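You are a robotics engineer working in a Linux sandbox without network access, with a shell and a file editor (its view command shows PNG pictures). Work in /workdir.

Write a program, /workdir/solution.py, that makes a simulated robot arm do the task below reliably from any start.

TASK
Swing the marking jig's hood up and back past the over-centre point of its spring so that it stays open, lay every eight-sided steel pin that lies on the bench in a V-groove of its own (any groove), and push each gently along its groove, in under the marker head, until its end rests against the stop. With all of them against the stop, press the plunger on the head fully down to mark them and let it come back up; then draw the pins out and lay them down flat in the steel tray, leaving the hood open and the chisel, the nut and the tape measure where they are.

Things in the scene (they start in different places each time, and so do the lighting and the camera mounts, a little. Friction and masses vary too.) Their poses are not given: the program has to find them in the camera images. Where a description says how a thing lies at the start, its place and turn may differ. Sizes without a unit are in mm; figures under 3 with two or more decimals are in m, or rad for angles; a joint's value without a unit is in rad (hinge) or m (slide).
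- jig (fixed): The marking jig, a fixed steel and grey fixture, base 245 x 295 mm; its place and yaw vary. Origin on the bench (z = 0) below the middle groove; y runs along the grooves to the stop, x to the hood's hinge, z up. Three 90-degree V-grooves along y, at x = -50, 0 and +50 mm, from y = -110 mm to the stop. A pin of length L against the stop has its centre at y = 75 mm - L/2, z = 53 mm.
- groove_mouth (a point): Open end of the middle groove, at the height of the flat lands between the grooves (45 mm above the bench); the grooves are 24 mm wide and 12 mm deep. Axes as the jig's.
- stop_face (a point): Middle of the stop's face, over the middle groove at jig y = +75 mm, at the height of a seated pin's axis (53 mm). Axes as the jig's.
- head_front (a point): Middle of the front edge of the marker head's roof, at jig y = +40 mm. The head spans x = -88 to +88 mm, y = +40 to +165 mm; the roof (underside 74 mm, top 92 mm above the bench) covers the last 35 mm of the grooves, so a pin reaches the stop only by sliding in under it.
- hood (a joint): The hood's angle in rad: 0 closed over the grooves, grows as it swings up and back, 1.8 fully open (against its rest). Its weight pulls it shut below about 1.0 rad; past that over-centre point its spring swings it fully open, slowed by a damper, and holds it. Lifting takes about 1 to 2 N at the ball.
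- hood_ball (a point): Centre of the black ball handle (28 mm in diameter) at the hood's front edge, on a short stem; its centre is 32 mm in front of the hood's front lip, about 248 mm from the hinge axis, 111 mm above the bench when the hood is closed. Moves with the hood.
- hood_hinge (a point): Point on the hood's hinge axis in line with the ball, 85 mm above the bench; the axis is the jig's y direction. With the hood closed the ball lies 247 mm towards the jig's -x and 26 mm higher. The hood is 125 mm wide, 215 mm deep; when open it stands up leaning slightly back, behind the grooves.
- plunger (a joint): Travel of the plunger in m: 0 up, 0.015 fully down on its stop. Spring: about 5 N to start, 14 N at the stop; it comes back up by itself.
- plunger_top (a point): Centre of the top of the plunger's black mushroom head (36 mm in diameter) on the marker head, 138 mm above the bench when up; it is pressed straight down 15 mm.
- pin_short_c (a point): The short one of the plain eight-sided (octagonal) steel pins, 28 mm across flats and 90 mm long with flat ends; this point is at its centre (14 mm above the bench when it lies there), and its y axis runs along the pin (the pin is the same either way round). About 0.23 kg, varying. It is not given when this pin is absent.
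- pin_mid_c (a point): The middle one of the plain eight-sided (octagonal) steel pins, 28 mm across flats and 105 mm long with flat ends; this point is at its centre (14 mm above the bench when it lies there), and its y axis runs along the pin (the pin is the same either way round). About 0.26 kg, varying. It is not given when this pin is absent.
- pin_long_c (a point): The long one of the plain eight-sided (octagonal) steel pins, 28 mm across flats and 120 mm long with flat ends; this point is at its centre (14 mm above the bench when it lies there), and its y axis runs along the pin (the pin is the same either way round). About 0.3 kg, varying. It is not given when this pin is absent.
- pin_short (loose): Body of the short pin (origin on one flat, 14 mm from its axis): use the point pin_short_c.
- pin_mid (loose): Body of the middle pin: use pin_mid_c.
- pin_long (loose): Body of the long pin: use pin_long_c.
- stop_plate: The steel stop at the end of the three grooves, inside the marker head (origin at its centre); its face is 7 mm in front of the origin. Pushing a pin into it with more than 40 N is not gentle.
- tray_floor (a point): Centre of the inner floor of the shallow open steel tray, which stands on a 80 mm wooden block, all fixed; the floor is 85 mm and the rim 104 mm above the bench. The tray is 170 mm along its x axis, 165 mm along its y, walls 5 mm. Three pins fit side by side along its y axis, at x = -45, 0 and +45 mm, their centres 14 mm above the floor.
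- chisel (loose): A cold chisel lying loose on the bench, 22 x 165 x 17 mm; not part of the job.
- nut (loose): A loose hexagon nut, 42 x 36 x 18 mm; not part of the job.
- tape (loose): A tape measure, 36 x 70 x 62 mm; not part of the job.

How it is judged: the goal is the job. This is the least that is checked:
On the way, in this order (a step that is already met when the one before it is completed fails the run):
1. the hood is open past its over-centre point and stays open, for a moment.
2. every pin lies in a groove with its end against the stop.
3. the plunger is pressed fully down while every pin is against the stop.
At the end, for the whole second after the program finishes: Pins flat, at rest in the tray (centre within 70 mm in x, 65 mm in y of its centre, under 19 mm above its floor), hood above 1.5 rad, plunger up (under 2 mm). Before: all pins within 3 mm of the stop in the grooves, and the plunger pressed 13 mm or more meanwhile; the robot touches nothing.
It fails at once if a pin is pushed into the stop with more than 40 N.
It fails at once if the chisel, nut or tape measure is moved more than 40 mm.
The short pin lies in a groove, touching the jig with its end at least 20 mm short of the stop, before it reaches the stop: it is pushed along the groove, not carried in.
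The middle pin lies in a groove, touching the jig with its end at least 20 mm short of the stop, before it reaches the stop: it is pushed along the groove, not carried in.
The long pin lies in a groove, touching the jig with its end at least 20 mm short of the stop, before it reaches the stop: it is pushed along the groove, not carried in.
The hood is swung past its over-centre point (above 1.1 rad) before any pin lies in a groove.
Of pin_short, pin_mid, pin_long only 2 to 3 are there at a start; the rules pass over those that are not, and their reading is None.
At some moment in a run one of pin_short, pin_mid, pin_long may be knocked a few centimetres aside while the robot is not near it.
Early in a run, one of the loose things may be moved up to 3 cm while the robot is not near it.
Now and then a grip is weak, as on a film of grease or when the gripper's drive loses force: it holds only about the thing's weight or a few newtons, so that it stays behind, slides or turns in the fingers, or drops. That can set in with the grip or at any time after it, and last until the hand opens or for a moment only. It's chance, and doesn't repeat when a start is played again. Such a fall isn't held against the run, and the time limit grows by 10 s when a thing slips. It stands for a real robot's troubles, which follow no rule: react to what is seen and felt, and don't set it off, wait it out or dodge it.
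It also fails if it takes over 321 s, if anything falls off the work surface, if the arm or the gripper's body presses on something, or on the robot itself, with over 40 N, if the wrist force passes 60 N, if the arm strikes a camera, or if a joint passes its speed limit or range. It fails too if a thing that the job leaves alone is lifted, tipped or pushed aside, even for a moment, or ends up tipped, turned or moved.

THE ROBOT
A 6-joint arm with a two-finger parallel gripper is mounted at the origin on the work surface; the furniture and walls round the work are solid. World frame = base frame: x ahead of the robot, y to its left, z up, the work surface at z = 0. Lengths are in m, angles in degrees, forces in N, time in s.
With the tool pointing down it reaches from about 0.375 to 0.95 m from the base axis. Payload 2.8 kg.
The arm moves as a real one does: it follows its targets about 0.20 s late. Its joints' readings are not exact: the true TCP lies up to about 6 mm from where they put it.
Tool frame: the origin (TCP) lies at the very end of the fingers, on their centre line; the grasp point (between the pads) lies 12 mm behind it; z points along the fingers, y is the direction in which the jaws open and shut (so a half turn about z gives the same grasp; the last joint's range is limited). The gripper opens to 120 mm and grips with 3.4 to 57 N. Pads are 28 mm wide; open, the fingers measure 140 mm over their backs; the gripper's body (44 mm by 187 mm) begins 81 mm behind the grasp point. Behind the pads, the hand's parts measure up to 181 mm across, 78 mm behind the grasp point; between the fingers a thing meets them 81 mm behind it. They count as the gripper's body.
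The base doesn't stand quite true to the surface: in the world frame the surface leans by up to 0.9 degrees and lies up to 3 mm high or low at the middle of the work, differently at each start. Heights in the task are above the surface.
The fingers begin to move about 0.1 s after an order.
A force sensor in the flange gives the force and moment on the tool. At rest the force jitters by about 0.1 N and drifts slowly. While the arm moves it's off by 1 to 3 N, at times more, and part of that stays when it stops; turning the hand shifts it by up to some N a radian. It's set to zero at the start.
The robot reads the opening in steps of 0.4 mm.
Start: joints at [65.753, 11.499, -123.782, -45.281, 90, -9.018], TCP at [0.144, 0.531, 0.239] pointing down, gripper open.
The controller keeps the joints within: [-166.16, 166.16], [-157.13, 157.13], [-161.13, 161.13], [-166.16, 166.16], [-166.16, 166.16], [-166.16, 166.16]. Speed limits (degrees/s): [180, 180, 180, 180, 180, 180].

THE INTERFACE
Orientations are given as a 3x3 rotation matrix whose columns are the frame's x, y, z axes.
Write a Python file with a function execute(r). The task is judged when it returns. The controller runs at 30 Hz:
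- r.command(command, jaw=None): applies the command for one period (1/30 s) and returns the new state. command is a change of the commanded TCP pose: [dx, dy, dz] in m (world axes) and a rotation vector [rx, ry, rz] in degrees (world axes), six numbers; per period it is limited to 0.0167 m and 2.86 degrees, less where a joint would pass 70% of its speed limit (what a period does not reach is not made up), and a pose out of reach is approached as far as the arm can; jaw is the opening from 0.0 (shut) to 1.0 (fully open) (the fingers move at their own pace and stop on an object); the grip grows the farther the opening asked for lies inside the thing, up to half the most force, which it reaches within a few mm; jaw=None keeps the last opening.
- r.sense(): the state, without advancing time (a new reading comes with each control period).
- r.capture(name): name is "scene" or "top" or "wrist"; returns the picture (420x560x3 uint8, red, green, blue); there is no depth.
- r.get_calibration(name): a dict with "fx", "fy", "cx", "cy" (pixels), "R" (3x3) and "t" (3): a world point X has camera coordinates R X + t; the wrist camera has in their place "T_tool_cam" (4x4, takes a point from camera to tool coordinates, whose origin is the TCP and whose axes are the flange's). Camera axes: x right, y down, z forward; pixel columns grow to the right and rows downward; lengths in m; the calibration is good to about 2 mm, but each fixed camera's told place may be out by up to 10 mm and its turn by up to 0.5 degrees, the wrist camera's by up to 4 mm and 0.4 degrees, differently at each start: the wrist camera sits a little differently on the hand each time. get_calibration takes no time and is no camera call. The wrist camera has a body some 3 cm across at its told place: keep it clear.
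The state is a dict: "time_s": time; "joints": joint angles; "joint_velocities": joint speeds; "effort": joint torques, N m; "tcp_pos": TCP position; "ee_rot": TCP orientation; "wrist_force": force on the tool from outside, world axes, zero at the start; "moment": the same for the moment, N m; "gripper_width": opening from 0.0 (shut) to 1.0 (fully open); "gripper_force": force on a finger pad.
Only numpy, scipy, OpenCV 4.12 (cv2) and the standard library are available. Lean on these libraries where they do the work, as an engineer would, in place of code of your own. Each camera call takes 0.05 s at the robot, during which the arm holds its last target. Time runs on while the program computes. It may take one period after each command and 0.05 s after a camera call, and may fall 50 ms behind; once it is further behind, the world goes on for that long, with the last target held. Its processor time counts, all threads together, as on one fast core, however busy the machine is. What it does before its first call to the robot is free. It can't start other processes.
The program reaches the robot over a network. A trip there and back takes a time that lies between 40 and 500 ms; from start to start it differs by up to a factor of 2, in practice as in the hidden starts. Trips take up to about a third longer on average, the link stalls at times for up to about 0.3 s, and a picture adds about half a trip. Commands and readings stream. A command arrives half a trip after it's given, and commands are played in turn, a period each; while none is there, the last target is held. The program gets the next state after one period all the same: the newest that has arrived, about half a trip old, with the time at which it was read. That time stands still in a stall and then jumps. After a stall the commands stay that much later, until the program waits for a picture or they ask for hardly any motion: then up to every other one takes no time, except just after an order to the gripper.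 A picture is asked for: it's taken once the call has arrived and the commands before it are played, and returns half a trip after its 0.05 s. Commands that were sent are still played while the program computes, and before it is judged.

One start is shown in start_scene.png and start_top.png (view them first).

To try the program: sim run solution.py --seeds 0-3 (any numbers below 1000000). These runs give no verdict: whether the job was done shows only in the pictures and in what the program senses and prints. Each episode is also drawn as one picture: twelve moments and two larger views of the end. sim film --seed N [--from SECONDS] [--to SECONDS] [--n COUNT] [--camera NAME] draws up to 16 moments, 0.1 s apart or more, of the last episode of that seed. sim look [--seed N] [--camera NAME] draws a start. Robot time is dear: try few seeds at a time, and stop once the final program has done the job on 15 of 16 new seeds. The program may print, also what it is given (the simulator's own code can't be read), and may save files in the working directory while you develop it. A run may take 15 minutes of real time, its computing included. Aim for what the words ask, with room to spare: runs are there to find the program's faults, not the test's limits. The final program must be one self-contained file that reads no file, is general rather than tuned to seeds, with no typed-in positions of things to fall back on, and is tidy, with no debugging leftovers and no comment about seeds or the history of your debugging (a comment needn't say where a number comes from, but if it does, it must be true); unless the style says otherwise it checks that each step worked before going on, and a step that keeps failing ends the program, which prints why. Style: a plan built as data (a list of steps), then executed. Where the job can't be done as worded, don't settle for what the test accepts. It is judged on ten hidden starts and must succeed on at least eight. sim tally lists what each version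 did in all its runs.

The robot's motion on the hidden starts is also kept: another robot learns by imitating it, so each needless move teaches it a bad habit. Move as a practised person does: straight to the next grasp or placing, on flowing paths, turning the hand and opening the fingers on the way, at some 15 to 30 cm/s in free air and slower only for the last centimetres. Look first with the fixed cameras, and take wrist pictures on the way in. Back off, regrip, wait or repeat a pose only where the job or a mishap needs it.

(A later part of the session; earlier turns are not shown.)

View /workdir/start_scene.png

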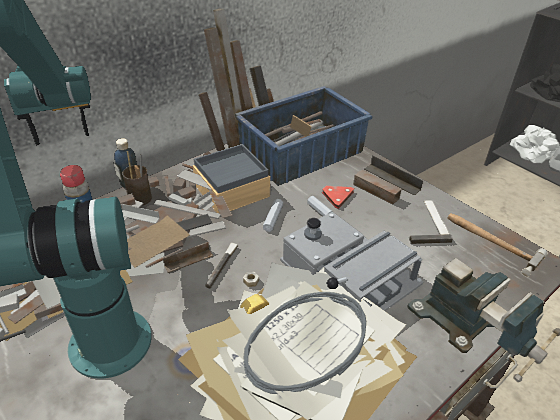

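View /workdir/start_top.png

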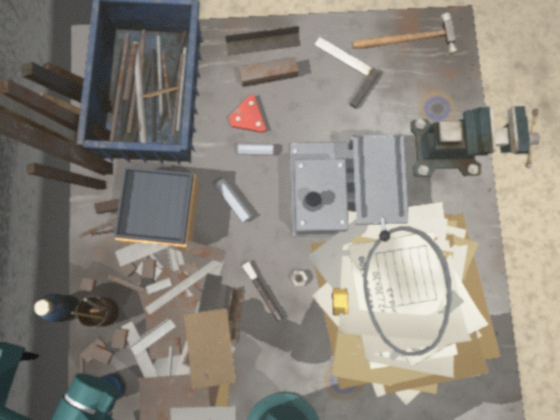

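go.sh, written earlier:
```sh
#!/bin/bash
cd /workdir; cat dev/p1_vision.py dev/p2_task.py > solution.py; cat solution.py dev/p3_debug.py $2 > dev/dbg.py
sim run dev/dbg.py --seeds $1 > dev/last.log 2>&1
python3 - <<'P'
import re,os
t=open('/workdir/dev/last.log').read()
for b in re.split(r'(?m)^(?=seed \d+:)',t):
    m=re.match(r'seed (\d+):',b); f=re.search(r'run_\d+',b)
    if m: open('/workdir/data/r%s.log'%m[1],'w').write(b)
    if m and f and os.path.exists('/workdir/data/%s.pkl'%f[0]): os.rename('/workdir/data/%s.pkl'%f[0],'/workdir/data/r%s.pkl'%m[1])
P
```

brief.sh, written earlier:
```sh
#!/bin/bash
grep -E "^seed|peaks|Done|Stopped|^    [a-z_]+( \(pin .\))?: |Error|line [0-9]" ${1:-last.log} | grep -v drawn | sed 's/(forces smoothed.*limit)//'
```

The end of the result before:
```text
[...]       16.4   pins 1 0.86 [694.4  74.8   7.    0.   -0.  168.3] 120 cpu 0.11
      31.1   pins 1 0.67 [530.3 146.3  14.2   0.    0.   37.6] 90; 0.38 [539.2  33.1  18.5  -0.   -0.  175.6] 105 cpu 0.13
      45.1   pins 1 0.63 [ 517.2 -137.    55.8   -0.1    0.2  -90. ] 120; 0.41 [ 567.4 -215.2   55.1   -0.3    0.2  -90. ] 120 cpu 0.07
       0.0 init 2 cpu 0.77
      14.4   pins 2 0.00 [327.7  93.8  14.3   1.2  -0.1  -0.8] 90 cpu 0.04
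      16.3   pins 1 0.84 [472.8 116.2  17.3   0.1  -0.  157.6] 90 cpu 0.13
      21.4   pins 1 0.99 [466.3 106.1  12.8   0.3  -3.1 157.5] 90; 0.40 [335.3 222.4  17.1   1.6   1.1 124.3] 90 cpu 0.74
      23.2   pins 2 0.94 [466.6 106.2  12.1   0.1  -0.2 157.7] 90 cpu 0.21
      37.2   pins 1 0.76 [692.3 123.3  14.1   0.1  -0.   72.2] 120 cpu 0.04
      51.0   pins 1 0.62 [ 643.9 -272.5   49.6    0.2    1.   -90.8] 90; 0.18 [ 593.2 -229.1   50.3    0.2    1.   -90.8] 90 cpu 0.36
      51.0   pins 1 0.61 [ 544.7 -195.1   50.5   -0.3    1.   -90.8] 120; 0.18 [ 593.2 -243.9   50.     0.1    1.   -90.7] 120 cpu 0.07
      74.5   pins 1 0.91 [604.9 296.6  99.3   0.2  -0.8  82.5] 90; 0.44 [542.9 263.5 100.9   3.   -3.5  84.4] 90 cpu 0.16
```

```bash
cd /workdir; sed -n 4,200p data/r103.log; sed -n 4,200p data/r106.log; cat > dev/ends.py <<'EOF'
import sys,glob,cv2,numpy as np,os
ims=[]
for s in sys.argv[1:]:
    f=max(glob.glob('/workdir/pics/film_*_%s.png'%s),key=os.path.getmtime); im=cv2.imread(f); e=im[675:]; 
    row=np.hstack([cv2.resize(im[:225,:300],(450,338)),cv2.resize(e,(900,338))]); cv2.putText(row,s,(5,40),0,1,(0,255,0),2); ims.append(row)
cv2.imwrite('/workdir/pics/ends.png',np.vstack(ims))
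EOF
python3 dev/ends.py 103 104 105 106
```

View /workdir/pics/ends.png

```text
    run_930269959459
       0.0   align SHUT_JIG [ 568.1 -152.5   -0.     0.    -0.     6.1] 0.76 cpu 0.21
       0.0   align TRAY [535.7 304.6   0.   -0.   -0.    2.8] 0.80 cpu 0.04
       0.0   align CRATE [651.2 232.3   0.    0.   -0.   -3.3] 0.84 cpu 0.03
       0.0 init 2 cpu 0.74
       4.5   align SHUT_JIG [ 562.9 -173.1   -6.5    0.6    0.2    6. ] 0.73 cpu 0.13
       4.5 survey_jig done
      10.0   hood 1.36
      10.0 open_hood done
      13.9   pins 2 0.00 [325.1  86.2  11.3   0.6   0.2   6. ] 90 cpu 0.04
      13.9 find_covered_pins done
      13.9   grasp (array([  0.,  -0.,  -5.,   0.,   0., 180.]), np.float64(0.042)) cpu 0.00
      16.3   pins 1 0.89 [451.4 102.2   9.6   0.   -0.   85.9] 105; 0.24 [422.7 124.3   5.2  -0.   -0.  171.4] 90 cpu 0.23
      16.3   grasp (array([ -0.,   0.,  -5.,   0.,   0., 180.]), np.float64(0.042)) cpu 0.01
      18.8 take done
      18.8   route 3 cpu 0.14
      21.5     held 0.77
      21.5   grip [-0.5 -0.1 -6.1  0.4 -0.1  0.1]
      21.5   align OPEN_JIG [ 563.8 -171.3   -4.8    0.4    0.1    6.1] 0.49 cpu 0.03
      23.7   feel [ -0.1 -24.8  48.2] [-7.6  0.4  3.3]
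      24.0 lay_in_groove done
      27.4   feel [  0.1 -43.4  50.1] [-1.  -7.1 -2.9]
      27.4 push_to_stop done
      27.4   grasp (array([  0.,   0.,  -5.,   0.,   0., 180.]), np.float64(0.042)) cpu 0.00
      29.9   pins 1 0.89 [586.4  87.3   6.9   0.1  -0.1 106.9] 90 cpu 0.12
      29.9   grasp (array([  0.,   0.,  -5.,   0.,   0., 180.]), np.float64(0.042)) cpu 0.00
      32.1 take done
      34.3     held 0.73
      34.3   grip [ 0.4 -0.  -6.1  0.5 -0.2  0. ]
      34.3   align OPEN_JIG [ 563.2 -171.7   -5.     0.4    0.2    6. ] 0.45 cpu 0.03
      36.7   feel [ 50.1 -16.3  47.7] [-8.3  1.3  5.2]
      37.0 lay_in_groove done
      40.4   feel [ 50.1 -28.4  50.1] [-1.3 -7.2 -2.7]
      40.4 push_to_stop done
      42.1   pins 1 0.73 [ 562.  -170.8   48.1   -0.2    0.4  -83.9] 105; 0.29 [ 516.3 -207.3   48.    -0.     0.4  -83.9] 105 cpu 0.07
      42.1   again 0.73 [21.1 -1.3  0.1  0.1 -0.   0. ] cpu 0.21
      43.2   pins 1 0.65 [ 563.3 -172.7   48.    -0.2    0.4  -84. ] 105; 0.22 [ 516.6 -203.1   48.    -0.3    0.4  -83.9] 105 cpu 0.07
      43.2   pins 1 0.57 [ 607.5 -221.9   64.6   -2.1   -9.3  102.3] 105; 0.41 [ 544.1 -185.4   58.5    7.6   -1.    96.1] 105 cpu 0.33
      43.2   pins 1 0.25 [ 604.9 -183.5   78.8   -1.5  -22.2   94. ] 105; 0.22 [ 517.8 -161.8   87.5    0.9  -41.4   96.3] 105 cpu 0.19
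      43.2   again 0.65 [23.1 -0.2  0.  -0.  -0.  -0. ] cpu 0.66
    check_grooves: a pin is no longer against the stop.
      44.2   grasp (array([ 0.,  0., -5.,  0.,  0.,  0.]), np.float64(0.038)) cpu 0.00
      46.2 take done
      47.7     held 0.81
      47.7   grip [ 0.1  0.  -5.7  0.4  0.   0. ]
      47.7   align OPEN_JIG [ 563.6 -170.5   -2.8    0.5    0.1    5.8] 0.46 cpu 0.04
      50.5   feel [ -0.2 -23.3  46. ] [-5.8  1.1  3.2]
      50.8 lay_in_groove done
      54.4   feel [  0.  -44.2  50.4] [-1.8 -8.4 -2.9]
      54.4 push_to_stop done
      56.0   pins 1 0.66 [ 560.3 -149.7   50.4    0.1    0.5  -84.1] 105; 0.32 [ 516.6 -207.6   49.9   -0.1    0.5  -84.2] 105 cpu 0.07
      56.0   again 0.53 [ 3.8 -1.4 -0.4  0.   0.   0.2] cpu 0.14
      56.0   pins 1 0.40 [ 620.3 -230.1   49.7    0.2    0.5  -84.1] 90; 0.29 [ 514.  -181.7   50.1   -0.1    0.5  -84.2] 90 cpu 0.07
      56.0   again 0.51 [ 4.7 -1.9 -0.3 -0.   0.2  0.2] cpu 0.14
      56.0 check_grooves done
      58.7   feel [-19.5 124.6 134.4] [-6.7  1.2  4.8]
      61.5   feel [-19.2 124.4 119.5] [-14.4   3.3  17.9]
      61.6 mark done
      61.6   grasp (array([ 8.,  0., -5., -0.,  0.,  0.]), np.float64(0.038)) cpu 0.01
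      64.5 take done
      64.5   route 3 cpu 0.22
      68.3     held 0.75
      68.3   grip [-6.9 -0.2 -5.2  1.2 -0.4 -0.2]
      68.3   align TRAY [534.2 288.3  -5.3   0.4   0.2   2.6] 0.77 cpu 0.05
      70.5   feel ('tray', array([30.4, -6.8, 96.5])) [-3.8 -1.1  2.8]
      70.7 lay_in_tray done
      73.3   again 0.77 [ 4.7 -0.4 -0.3 -0.   0.   0.4] cpu 0.13
      73.3   grasp (array([16., -0., -5., -0.,  0.,  0.]), np.float64(0.038)) cpu 0.01
      75.6 take done
      79.1     held 0.74
      79.1   grip [-12.6   0.1  -4.3   1.2  -0.1  -0.2]
      79.1   again 0.93 [-1.2  2.3  1.8  0.   0.2 -0.3] cpu 0.00
      81.5   feel ('tray', array([-26.8, -12.6,  96.2])) [-4.2 -0.4  2.8]
      81.9 lay_in_tray done
      83.4   again 0.87 [-0.9  3.3  1.8 -0.   0.3 -0.3] cpu 0.16
      83.4   again 0.86 [-0.7  2.6  1.4 -0.   0.2 -0.4] cpu 0.07
      83.4   hood 1.78
      83.4 inspect done
    Done: 2 pins marked and laid in the tray.
    run_611039995885
       0.0   align SHUT_JIG [ 594.5 -214.7   -0.     0.    -0.    -0.9] 0.76 cpu 0.12
       0.0   align TRAY [541.  281.7   0.    0.    0.   -6.1] 0.72 cpu 0.04
       0.0   align CRATE [649.2 208.9   0.    0.   -0.   -3.8] 0.86 cpu 0.03
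       0.0 init 2 cpu 0.77
       4.9   align SHUT_JIG [ 595.4 -209.7   -5.6    1.2   -0.1   -0.8] 0.72 cpu 0.15
       4.9 survey_jig done
      10.4   hood 1.36
      10.4 open_hood done
      14.4   pins 2 0.00 [327.7  93.8  14.3   1.2  -0.1  -0.8] 90 cpu 0.04
      14.4 find_covered_pins done
      14.4   grasp (array([  0.,  12.,  -5.,   0.,   0., 180.]), np.float64(0.066)) cpu 0.01
      16.3   pins 1 0.84 [472.8 116.2  17.3   0.1  -0.  157.6] 90 cpu 0.13
      16.3   grasp (array([  0.,  12.,  -5.,   0.,   0., 180.]), np.float64(0.066)) cpu 0.01
      18.6 take done
      18.6   route 3 cpu 0.17
    lay_in_groove (pin 1): it slipped from the fingers.
      21.4   pins 1 0.99 [466.3 106.1  12.8   0.3  -3.1 157.5] 90; 0.40 [335.3 222.4  17.1   1.6   1.1 124.3] 90 cpu 0.74
      21.4   grasp (array([  0.,   0.,  -5.,   0.,   0., 180.]), np.float64(0.042)) cpu 0.00
      23.2   pins 2 0.94 [466.6 106.2  12.1   0.1  -0.2 157.7] 90 cpu 0.21
      23.2 search done
      23.2   grasp (array([ -0.,   6.,  -5.,   0.,   0., 180.]), np.float64(0.054)) cpu 0.02
      25.5 take done
      25.5   route 3 cpu 0.17
      28.5     held 0.76
      28.5   grip [-0.4  0.  -4.5  0.6  0.1  0.3]
      28.5   align OPEN_JIG [ 595.6 -209.3   -4.     1.1    0.1   -1. ] 0.64 cpu 0.03
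      30.6   feel [ 50.1 -17.4  49.9] [-3.9 -3.4  4.8]
      30.9 lay_in_groove done
      34.5   feel [ 50.  -27.5  50.2] [  1.4 -11.9  -1.6]
      34.5 push_to_stop done
      34.5   grasp (array([ -0.,   0.,  -5.,   0.,   0., 180.]), np.float64(0.042)) cpu 0.00
      37.2   align CRATE [645.2 206.2   3.1   1.2   0.   -3.7] 0.00 cpu 0.09
      37.2   pins 1 0.76 [692.3 123.3  14.1   0.1  -0.   72.2] 120 cpu 0.04
      37.2   grasp (array([  0.,   0.,  -5.,   0.,   0., 180.]), np.float64(0.042)) cpu 0.01
      39.5 take done
      39.5   route 3 cpu 0.16
      42.4     held 0.67
      42.4   grip [-0.7  0.1 -2.9  0.3 -0.5  0.1]
      42.4   align OPEN_JIG [ 594.1 -208.4   -2.5    1.    -0.1   -0.8] 0.63 cpu 0.04
      45.4   feel [-49.3 -32.8  48.5] [-3.1 -1.1  6.3]
      45.7 lay_in_groove done
      49.3   feel [-49.8 -58.1  50.3] [  1.2 -12.7  -1. ]
      49.3 push_to_stop done
      51.0   pins 1 0.62 [ 643.9 -272.5   49.6    0.2    1.   -90.8] 90; 0.18 [ 593.2 -229.1   50.3    0.2    1.   -90.8] 90 cpu 0.36
      51.0   again 0.54 [ 2.4 -0.7 -0.2  0.   0.1  0.2] cpu 0.65
      51.0   pins 1 0.61 [ 544.7 -195.1   50.5   -0.3    1.   -90.8] 120; 0.18 [ 593.2 -243.9   50.     0.1    1.   -90.7] 120 cpu 0.07
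      51.0   again 0.61 [ 1.4  0.5 -0.2 -0.   0.1  0. ] cpu 0.14
      51.0 check_grooves done
      54.0   feel [-19.5 124.5 134.1] [-2.8 -3.   5.7]
      56.7   feel [-19.2 124.3 119.6] [-13.    0.4  19.8]
      56.8 mark done
      56.8   grasp (array([16., -0., -5., -0.,  0.,  0.]), np.float64(0.038)) cpu 0.00
      59.8 take done
      59.8   route 3 cpu 0.10
      63.5     held 0.69
      63.5   grip [-13.    0.   -5.4  15.7   0.3   0. ]
      63.5   align TRAY [539.7 286.3  -1.1   0.9   0.   -5.6] 0.71 cpu 0.20
      65.5   feel ('tray', array([ 29.4, -12.9,  96.2])) [-0.5 -4.7  4.3]
      65.8 lay_in_tray done
      68.5   again 0.62 [ 3.3  0.9 -0.1 -0.1  0.1  0. ] cpu 0.06
      68.5   grasp (array([ 0.,  0., -5., -0.,  0.,  0.]), np.float64(0.038)) cpu 0.01
      70.7 take done
      70.7   route 3 cpu 0.10
      74.5     held 0.69
      74.5   grip [ 2.2  0.1 -4.5 -0.2  0.1 -0.1]
      74.5   pins 1 0.91 [604.9 296.6  99.3   0.2  -0.8  82.5] 90; 0.44 [542.9 263.5 100.9   3.   -3.5  84.4] 90 cpu 0.16
      74.5   again 0.91 [-18.2  35.9   1.2   0.2   0.1 178. ] cpu 0.17
      76.7   feel ('tray', array([-26.9,   2.3,  95.9])) [-1.  -5.   3.6]
      77.0 lay_in_tray done
      78.4   again 0.85 [-1.1 -1.2  1.1  0.   0.1  0.1] cpu 0.14
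      78.4   again 0.84 [-0.3  3.   1.3 -0.1  0.5  0.1] cpu 0.07
      78.4   hood 1.78
      78.4 inspect done
    Done: 2 pins marked and laid in the tray.
seed 103 drawn, picture: /workdir/pics/film_113_103.png
seed 104 drawn, picture: /workdir/pics/film_113_104.png
seed 105 drawn, picture: /workdir/pics/film_113_105.png
seed 106 drawn, picture: /workdir/pics/film_113_106.png
4 run
```

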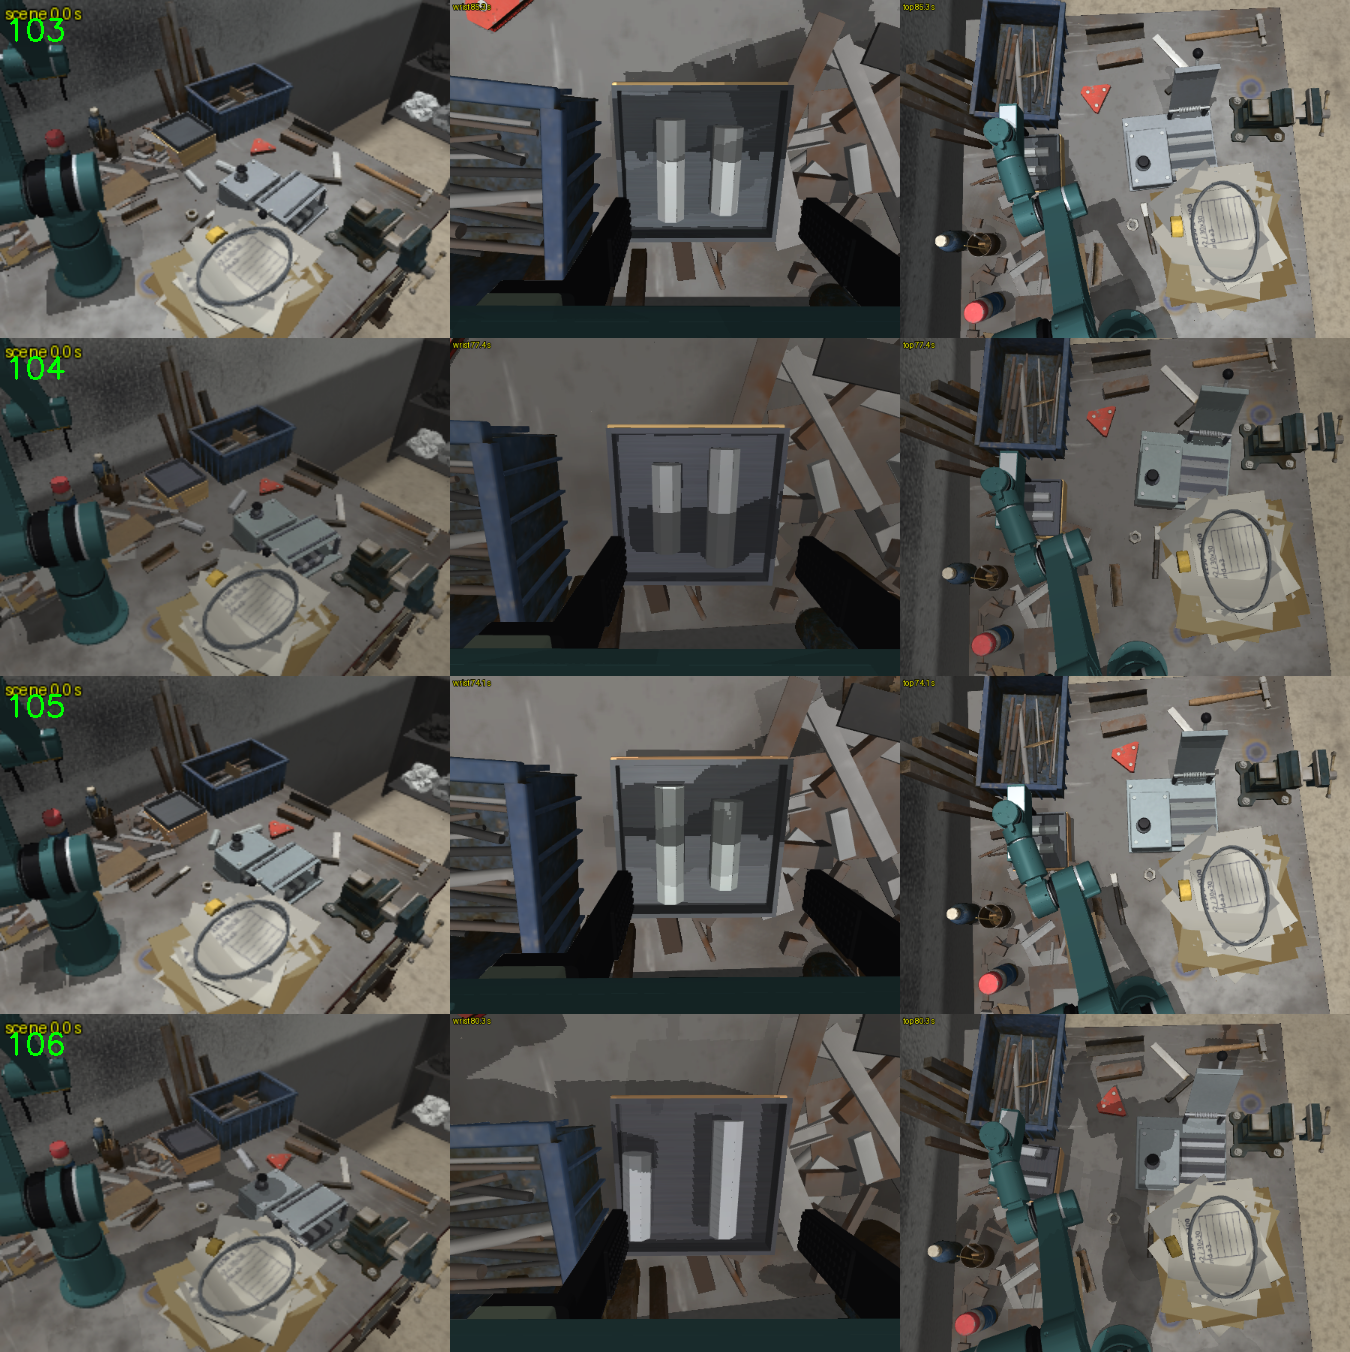

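```bash
cd /workdir/dev; cat > e21.py <<'EOF'
from ed import *
t('''    def at_stop(self, pin):
        """Whether the pin is known to lie in a groove with its end against the stop."""
        end = local(self.jig, pin.pose[:3, 3])[1] + pin.length / 2
        return pin.known == "exactly" and pin.measured and self.groove_of(pin) is not None and end > STOP_Y - 0.005
''','''    def loaded(self, pin):
        """Whether the pin has been pushed to the stop and is known to lie in a groove still."""
        return pin.known == "exactly" and pin.measured and self.groove_of(pin) is not None

    def at_stop(self, pin):
        """Whether the pin is known to lie in a groove with its end against the stop."""
        return self.loaded(pin) and local(self.jig, pin.pose[:3, 3])[1] + pin.length / 2 > STOP_Y - 0.005
''')
t.block('        lengths = self.lengths_for(pin)\n        longest','        if not arm.set_opening(0, lambda','''        lengths, longest = self.lengths_for(pin), self.longest(pin)
        pin.known, pin.measured, pin.groove = "lost", False, scene.groove_of(pin)
        tail = behind(local(scene.jig, pin.pose[:3, 3])[1] - pin.length / 2 - 0.008)
        if scene.height(arm.target[:3, 3]) > SEATED_Z + 2 * PIN_RADIUS:  # coming back to a pin that was knocked
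            self.travel(shifted(tail, 0.04 * UP), 0, then=[Waypoint(tail, 0.07)])
        else:
            dip = local(tail, apply(arm.target, mm((-14, 0, 0), (14, 0, 0))))[:, 2].max()
            rise = [Waypoint(shifted(arm.target, (dip + 0.002) * UP), 0.04)] if dip > 0.0025 else []
            arm.follow([*rise, Waypoint(tail, 0.12)], blend=0.35)
''')
t.block('def steps_for(','def execute','''def steps_for(pin, *actions):
    """A run of (action, unless) steps for one pin; a mishap in any of them leads back to the first."""
    return [Step(action, back, pin, unless) for back, (action, unless) in enumerate(actions)]


def build_plan(pins_in_sight):
    """The whole job as a list of steps."""
    opening = [Step(Job.survey_jig), Step(Job.open_hood)]
    if pins_in_sight < 3:
        opening.append(Step(Job.find_covered_pins))
    loading, unloading = [], []
    for pin in range(3):
        loading += steps_for(pin, (Job.locate, Scene.loaded), (Job.take, Scene.loaded),
                             (Job.lay_in_groove, Scene.loaded), (Job.push_to_stop, Scene.at_stop))
        unloading += steps_for(pin, (Job.locate, Scene.in_tray), (Job.take, Scene.in_tray),
                               (Job.lay_in_tray, Scene.in_tray))
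        unloading.append(Step(Job.check_tray, back=len(unloading)))
    return [*opening, *loading, Step(Job.check_grooves, back=len(loading)), Step(Job.mark),
            *unloading, Step(Job.inspect, back=len(unloading))]


''')
EOF
python3 e21.py; ./go.sh 103; sed -n '/check_grooves: /,/mark done/p' ../data/r103.log; ./brief.sh
```

```text
    check_grooves: a pin is no longer against the stop.
      48.8   feel [  0.2 -42.   50.3] [-2.3 -7.9 -2. ]
      48.8 push_to_stop done
      50.5   again 0.73 [ 3.7 -1.   0.2 -0.   0.  -0.1] cpu 0.06
      50.5   again 0.80 [ 1.  -0.9  0.1  0.   0.4 -0.2] cpu 0.07
      50.5 check_grooves done
      52.7   feel [-19.5 124.5 138.1] [-6.1  0.4  4.3]
      55.3   feel [-19.1 124.5 123.2] [-15.8   3.   19. ]
      55.4 mark done
seed 103: ran (78.3 s, 2.85 s of it while the program computed)
  peaks : {'wrist_N': 27.63, 'joint_speed': 0.35}
    check_grooves: a pin is no longer against the stop.
    Done: 2 pins marked and laid in the tray.
```

```bash
cd /workdir; python3 - <<'EOF'
import ast,re
s=open('solution.py').read(); T=ast.parse(s)
names=set()
for n in ast.walk(T):
    if isinstance(n,(ast.FunctionDef,ast.ClassDef)): names.add(n.name)
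    if isinstance(n,ast.Name) and isinstance(n.ctx,ast.Store): names.add(n.id)
    if isinstance(n,ast.Attribute) and isinstance(n.ctx,ast.Store): names.add(n.attr)
    if isinstance(n,ast.alias): names.add(n.asname or n.name)
print([n for n in names if len(re.findall(r'\b%s\b'%n,s))<2])
for f in ast.walk(T):
    if isinstance(f,ast.FunctionDef):
        st={n.id for n in ast.walk(f) if isinstance(n,ast.Name) and isinstance(n.ctx,ast.Store)}|{a.arg for a in f.args.args}
        ld={n.id for n in ast.walk(f) if isinstance(n,ast.Name) and isinstance(n.ctx,ast.Load)}
        u=st-ld-{'_','self'}
        if u: print(f.name,u)
EOF
awk 'length>120' solution.py; grep -n "#" solution.py | grep -v -- "----"
```

```text
['execute']
160:GROOVES = mm(50, 0, -50)  # by choice for the short, the middle and the long pin
197:# The blue crate that stands beside the pins; its origin is under the nearest corner of its rim.
201:# The part of the bench on which pins start, and the wider part over which the hand may hunt for a fallen one.
506:CROSS_SECTION = mm((0, 0, 14), (0, 22, 4), (0, -22, 4))  # a pin's top flat, and the ground on either side
674:FREE_SPEED, TURN_SPEED = 0.26, 65  # m/s, degrees/s
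675:BUMP = 15  # N
737:        self.zero = self.force  # the force last read with the hand free
738:        self.slack = 0  # periods in a row without force on the pads
804:        allowance = self.load  # for a contact that is being left
860:FIRM_GRIP, LIGHT_GRIP = mm(23, 27)  # a light grip lets the ball turn and give in the pads
861:NARROW = 38 * MM  # leaves room round a pin between its neighbours
864:# Scores from which a sighting counts: of a covered pin, of one in a groove, and of a bare one.
875:    known: str = "roughly"  # or "exactly", "as left" (not seen since), "covered" (by the scrap), "held", "lost"
876:    seen_whole: bool = False  # whether a picture has shown its length
877:    measured: bool = False  # whether the stop has confirmed its length
878:    hidden: bool = False  # whether it has so far only been glimpsed under the scrap
879:    unloaded: bool = False  # whether it has been laid in the tray
880:    groove: float = None  # the x of the groove it is meant for
881:    misses: list = field(default_factory=list)  # the grasps that have failed to get hold of it
882:    view: View = None  # the picture that showed it last
883:    grip: np.ndarray = None  # its pose in the tool frame while it is held
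969:        self.jig_from_above = self.jig  # in the top camera's own, slightly wrong, frame
975:        self.tint = max(np.mean(tints), 0.045) if tints else 0.06  # how blue the pins look in this light
1235:        self.departure = []  # waypoints that take the hand clear of where it is; the next move begins with them
1443:            else:  # the edge of the hand's shadow can pass for a pin's end, but it moves with the hand
1561:        if scene.height(arm.target[:3, 3]) > SEATED_Z + 2 * PIN_RADIUS:  # coming back to a pin that was knocked
1656:# back: how many steps to go back after a mishap;
1657:# pin: which pin the step is for (it is passed over if there are not that many);
1658:# unless: a test of the pin that makes the step needless.
```

```bash
cd /workdir; sim run solution.py --seeds 107-110 2>&1 | sed 's/(forces smoothed.*limit)//' | grep -v drawn; sim tally | tail -2; python3 dev/ends.py 107 108 109 110
```

View /workdir/pics/ends.png

```text
seed 107: ran (99.48 s, 1.97 s of it while the program computed)
  peaks : {'wrist_N': 29.25, 'joint_speed': 0.29}
  printed:
    Done: 3 pins marked and laid in the tray.
seed 108: ran (73.97 s, 1.45 s of it while the program computed)
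  peaks : {'wrist_N': 29.78, 'joint_speed': 0.4}
  printed:
    lay_in_tray (pin 2): the hand met something on its way.
    Done: 2 pins marked and laid in the tray.
seed 109: ran (103.19 s, 2.45 s of it while the program computed)
  peaks : {'wrist_N': 28.14, 'joint_speed': 0.69}
  printed:
    Done: 3 pins marked and laid in the tray.
seed 110: ran (75.68 s, 1.64 s of it while the program computed)
  peaks : {'wrist_N': 28.35, 'joint_speed': 0.54}
  printed:
    Done: 2 pins marked and laid in the tray.
4 run
version 20, dev/dbg.py: 1 runs, on seeds 103; peak wrist force 28 N, highest fall 2 mm, largest shift of a thing to be left alone 0 mm
version 21, solution.py as it stands: 4 runs, on seeds 107-110; peak wrist force 30 N, highest fall 2 mm, largest shift of a thing to be left alone 0 mm
```

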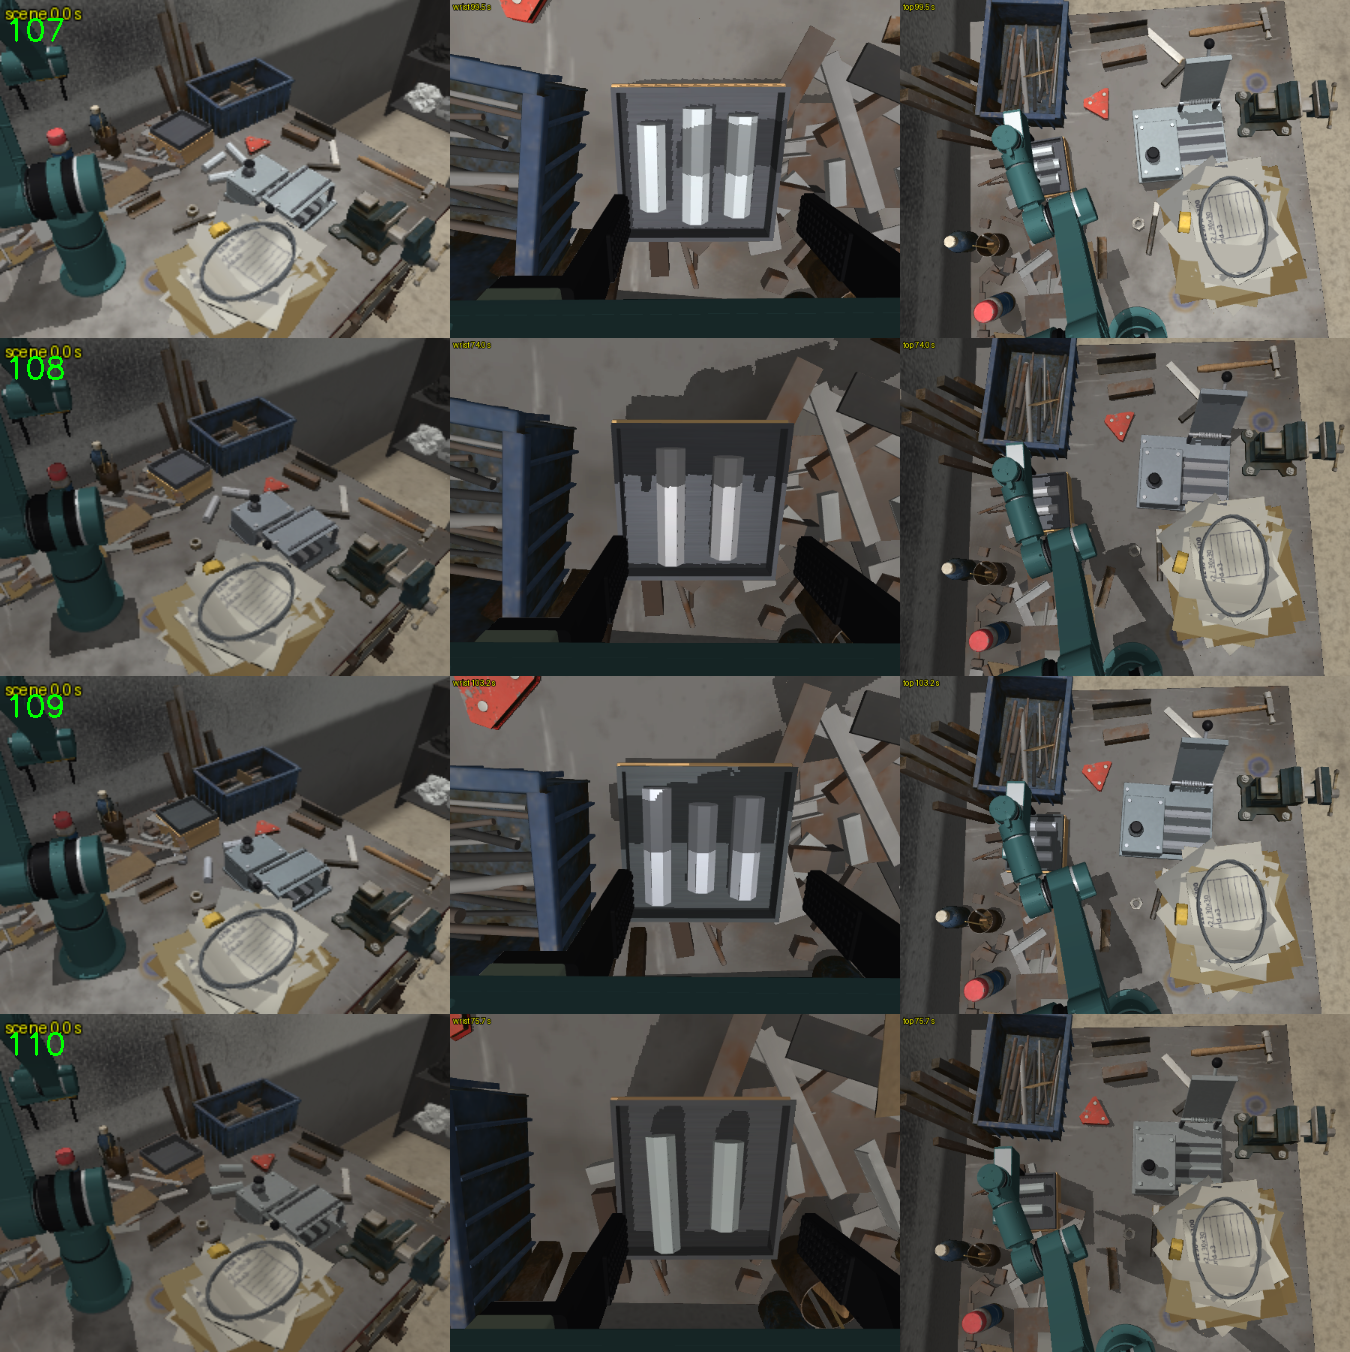

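```bash
cd /workdir; sim film --seed 108 --from 60 --to 71 --n 16 --camera wrist; sim film --seed 110 --from 56 --to 75.6 --n 16 --camera top
```

```text
picture: /workdir/pics/part_3_108.png
picture: /workdir/pics/part_4_110.png
```

View /workdir/pics/part_3_108.png

View /workdir/pics/part_4_110.png

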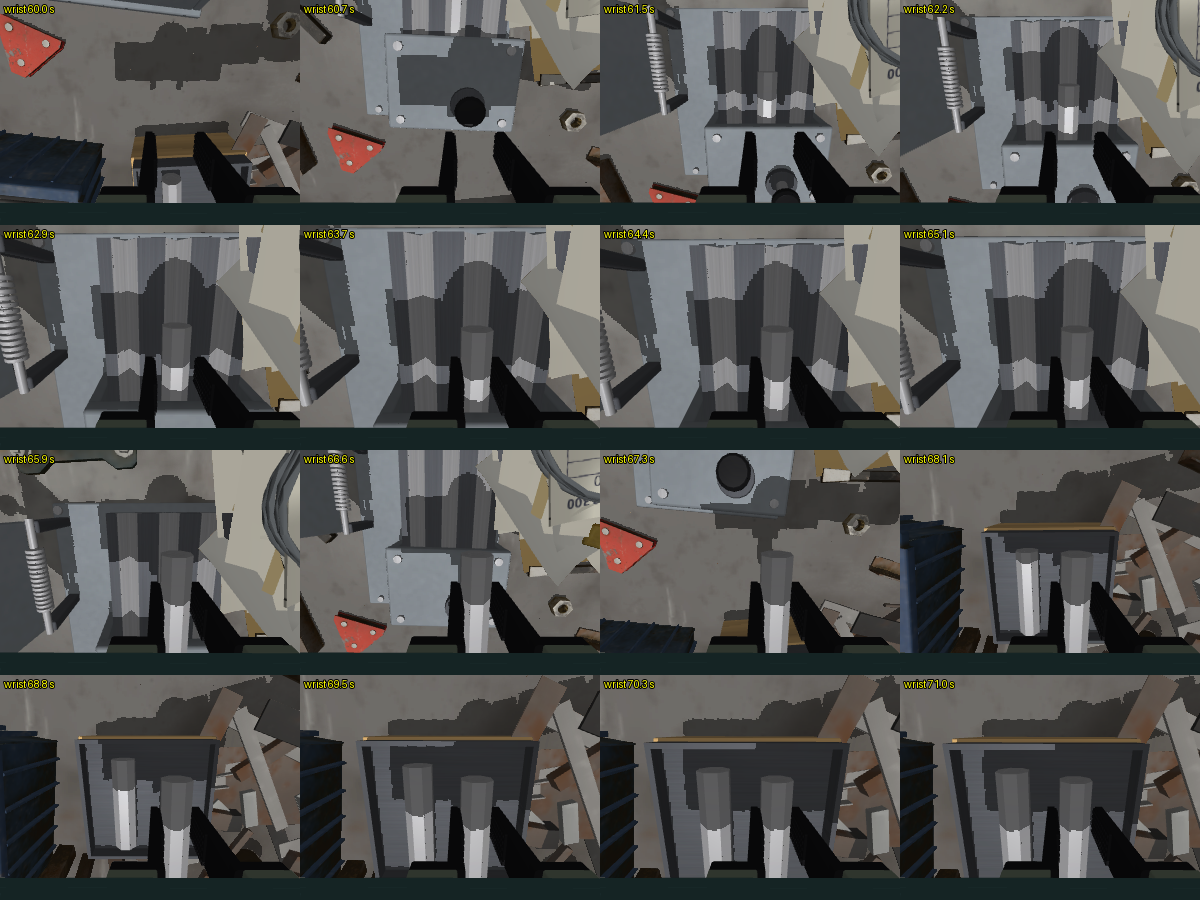

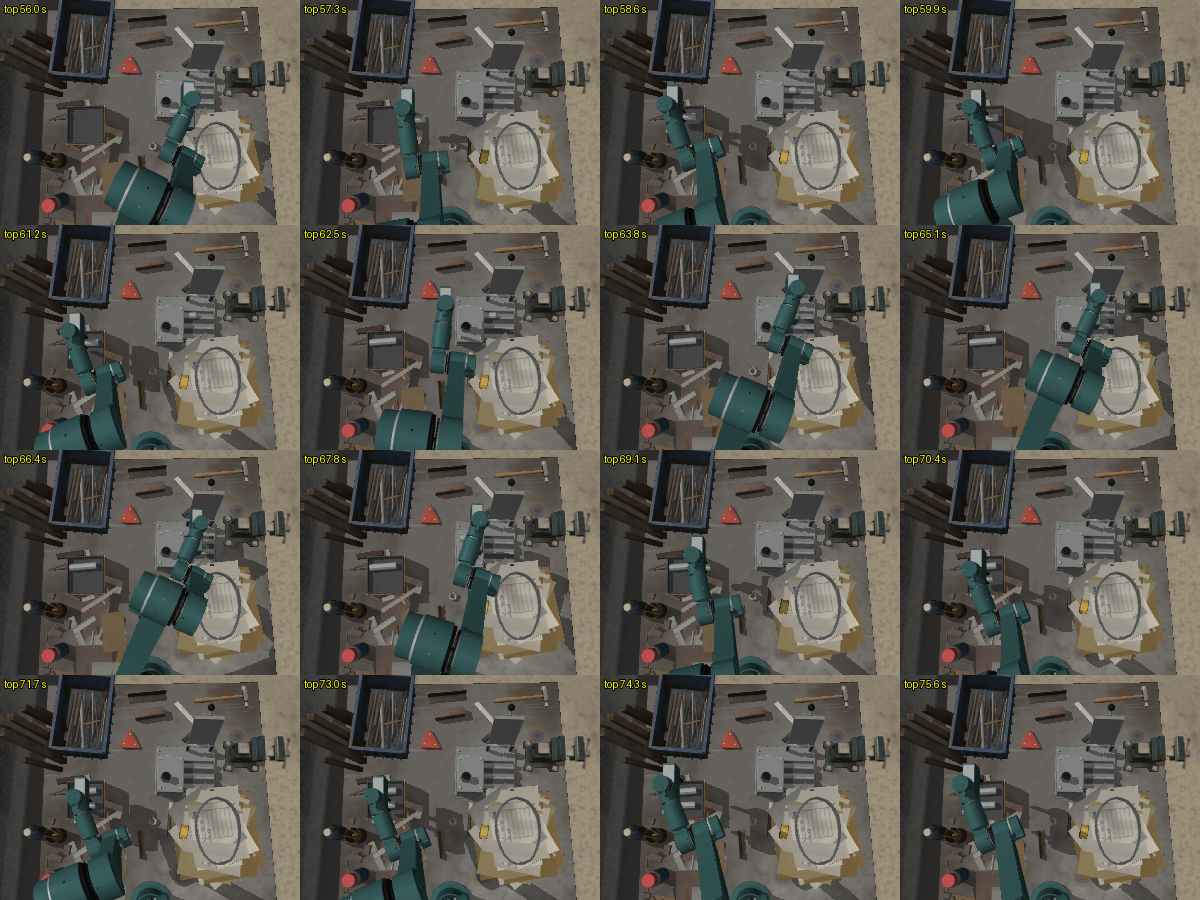

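```bash
cd /workdir; python3 - <<'EOF'
import pickle,re,numpy as np
np.set_printoptions(precision=1,suppress=True,linewidth=200)
for s in (2,3,103,104,105,106):
    L=pickle.load(open(f'data/r{s}.pkl','rb')); log=open(f'data/r{s}.log').read()
    ts=np.array([x[2]['time_s'] for x in L['states']]); F=np.array([x[2]['wrist_force'] for x in L['states']])
    tm=float(re.search(r'([\d.]+) mark done',log)[1])
    for t in map(float,re.findall(r'([\d.]+) take done',log)):
        z=[p[3] for p in L['pics'] if p[3]['time_s']<t][-1]['wrist_force']
        m=(ts>t-0.05)&(ts<t+1.6); d=F[m]-z; n=np.linalg.norm(d,axis=1)
        print(s,t,'out' if t>tm else 'in ','start',d[0],'max %.1f at %.2f'%(n.max(),ts[m][n.argmax()]-t),d[n.argmax()])
EOF
python3 -c "
import cv2,glob
im=cv2.imread(glob.glob('pics/film_*_110.png')[0])[675:]
cv2.imwrite('pics/a.png',np:=cv2.hconcat([cv2.resize(im[80:360,180:480],None,fx=2.5,fy=2.5),cv2.resize(im[170:310,720:870],None,fx=5,fy=5)]))"
```

View /workdir/pics/a.png

```text
2 18.1 in  start [-1.4  1.8  0.8] max 5.8 at 0.45 [-2.   2.7 -4.7]
2 32.9 in  start [-0.6  0.1  0.2] max 4.7 at 0.47 [-1.1 -0.1 -4.6]
2 47.0 in  start [-0.1  0.4  0.8] max 4.7 at 0.51 [-1.5  0.3 -4.4]
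2 65.6 out start [-0.1  0.1 -2.2] max 6.3 at 0.50 [-4.5  4.1  1.6]
2 77.2 out start [-0.5 -0.1 -1.6] max 7.5 at 0.33 [-5.7  3.2  3.6]
2 89.2 out start [-1.   1.   3.1] max 4.6 at 0.22 [-1.4  0.9  4.3]
2 97.8 out start [ 0.6 -0.3  0.2] max 4.6 at 1.20 [-0.5  1.  -4.4]
3 15.1 in  start [-0.7 -0.5  0.8] max 3.8 at 0.97 [-1.7  0.6 -3.3]
3 29.0 in  start [-0.   0.5 -0. ] max 5.6 at 0.61 [-1.2  1.2 -5.4]
3 44.5 in  start [-1.3  2.4  1.8] max 5.2 at 0.52 [-2.3 -0.6  4.6]
3 63.9 out start [-0.2  0.3 -0. ] max 9.8 at 0.06 [-7.2  2.1  6.4]
3 74.8 out start [-6.4  1.4  7.5] max 16.2 at 0.41 [-10.3   3.6  11.9]
3 86.0 out start [ 0.2 -0.6  0.4] max 12.1 at 0.03 [-8.6  1.7  8.3]
103 18.8 in  start [-0.3  0.2  0.1] max 5.1 at 1.28 [-0.9  1.3 -4.8]
103 32.5 in  start [0.1 0.5 0.8] max 3.4 at 0.48 [-0.3  0.5 -3.4]
103 58.2 out start [-0.2  0.6  0.1] max 10.9 at 0.42 [-7.3  2.2  7.9]
103 69.2 out start [-0.1  0.1  0.6] max 16.5 at 0.00 [-9.   6.6 12.1]
104 19.4 in  start [-1.  -0.1  0.1] max 4.2 at 1.42 [-1.3  1.5 -3.7]
104 34.8 in  start [ 0.2 -0.   0.5] max 5.0 at 0.63 [-1.7 -0.6 -4.7]
104 55.0 out start [ 1.8 -0.2  0.7] max 4.2 at 1.14 [-0.3  0.8 -4.1]
104 67.0 out start [ 5.8 -4.4 -3.9] max 8.3 at -0.04 [ 5.8 -4.4 -3.9]
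105 18.8 in  start [-0.5  1.2  0.2] max 6.3 at 0.57 [-0.6 -1.1 -6.1]
105 33.6 in  start [-0.3  0.3  0.7] max 4.5 at 0.57 [-0.1 -0.6 -4.5]
105 53.7 out start [-10.3   3.1   8.4] max 13.6 at -0.02 [-10.3   3.1   8.4]
105 64.7 out start [-0.7 -5.7 -2.9] max 15.1 at 0.00 [-10.5   1.9  10.6]
106 18.6 in  start [-0.6  0.5 -0. ] max 2.6 at 0.92 [-0.2  0.3 -2.6]
106 25.5 in  start [ 0.2  2.9 -0.4] max 5.5 at 1.21 [-1.3  1.3 -5.2]
106 39.5 in  start [-4.1 -0.3  3.7] max 6.7 at 0.55 [-1.2 -0.2 -6.6]
106 59.8 out start [ 0.3  0.4 -0.3] max 9.2 at 0.38 [-5.1  3.7  6.7]
106 70.7 out start [1.8 1.2 2.6] max 4.8 at 1.10 [-0.2  0.6 -4.7]
```

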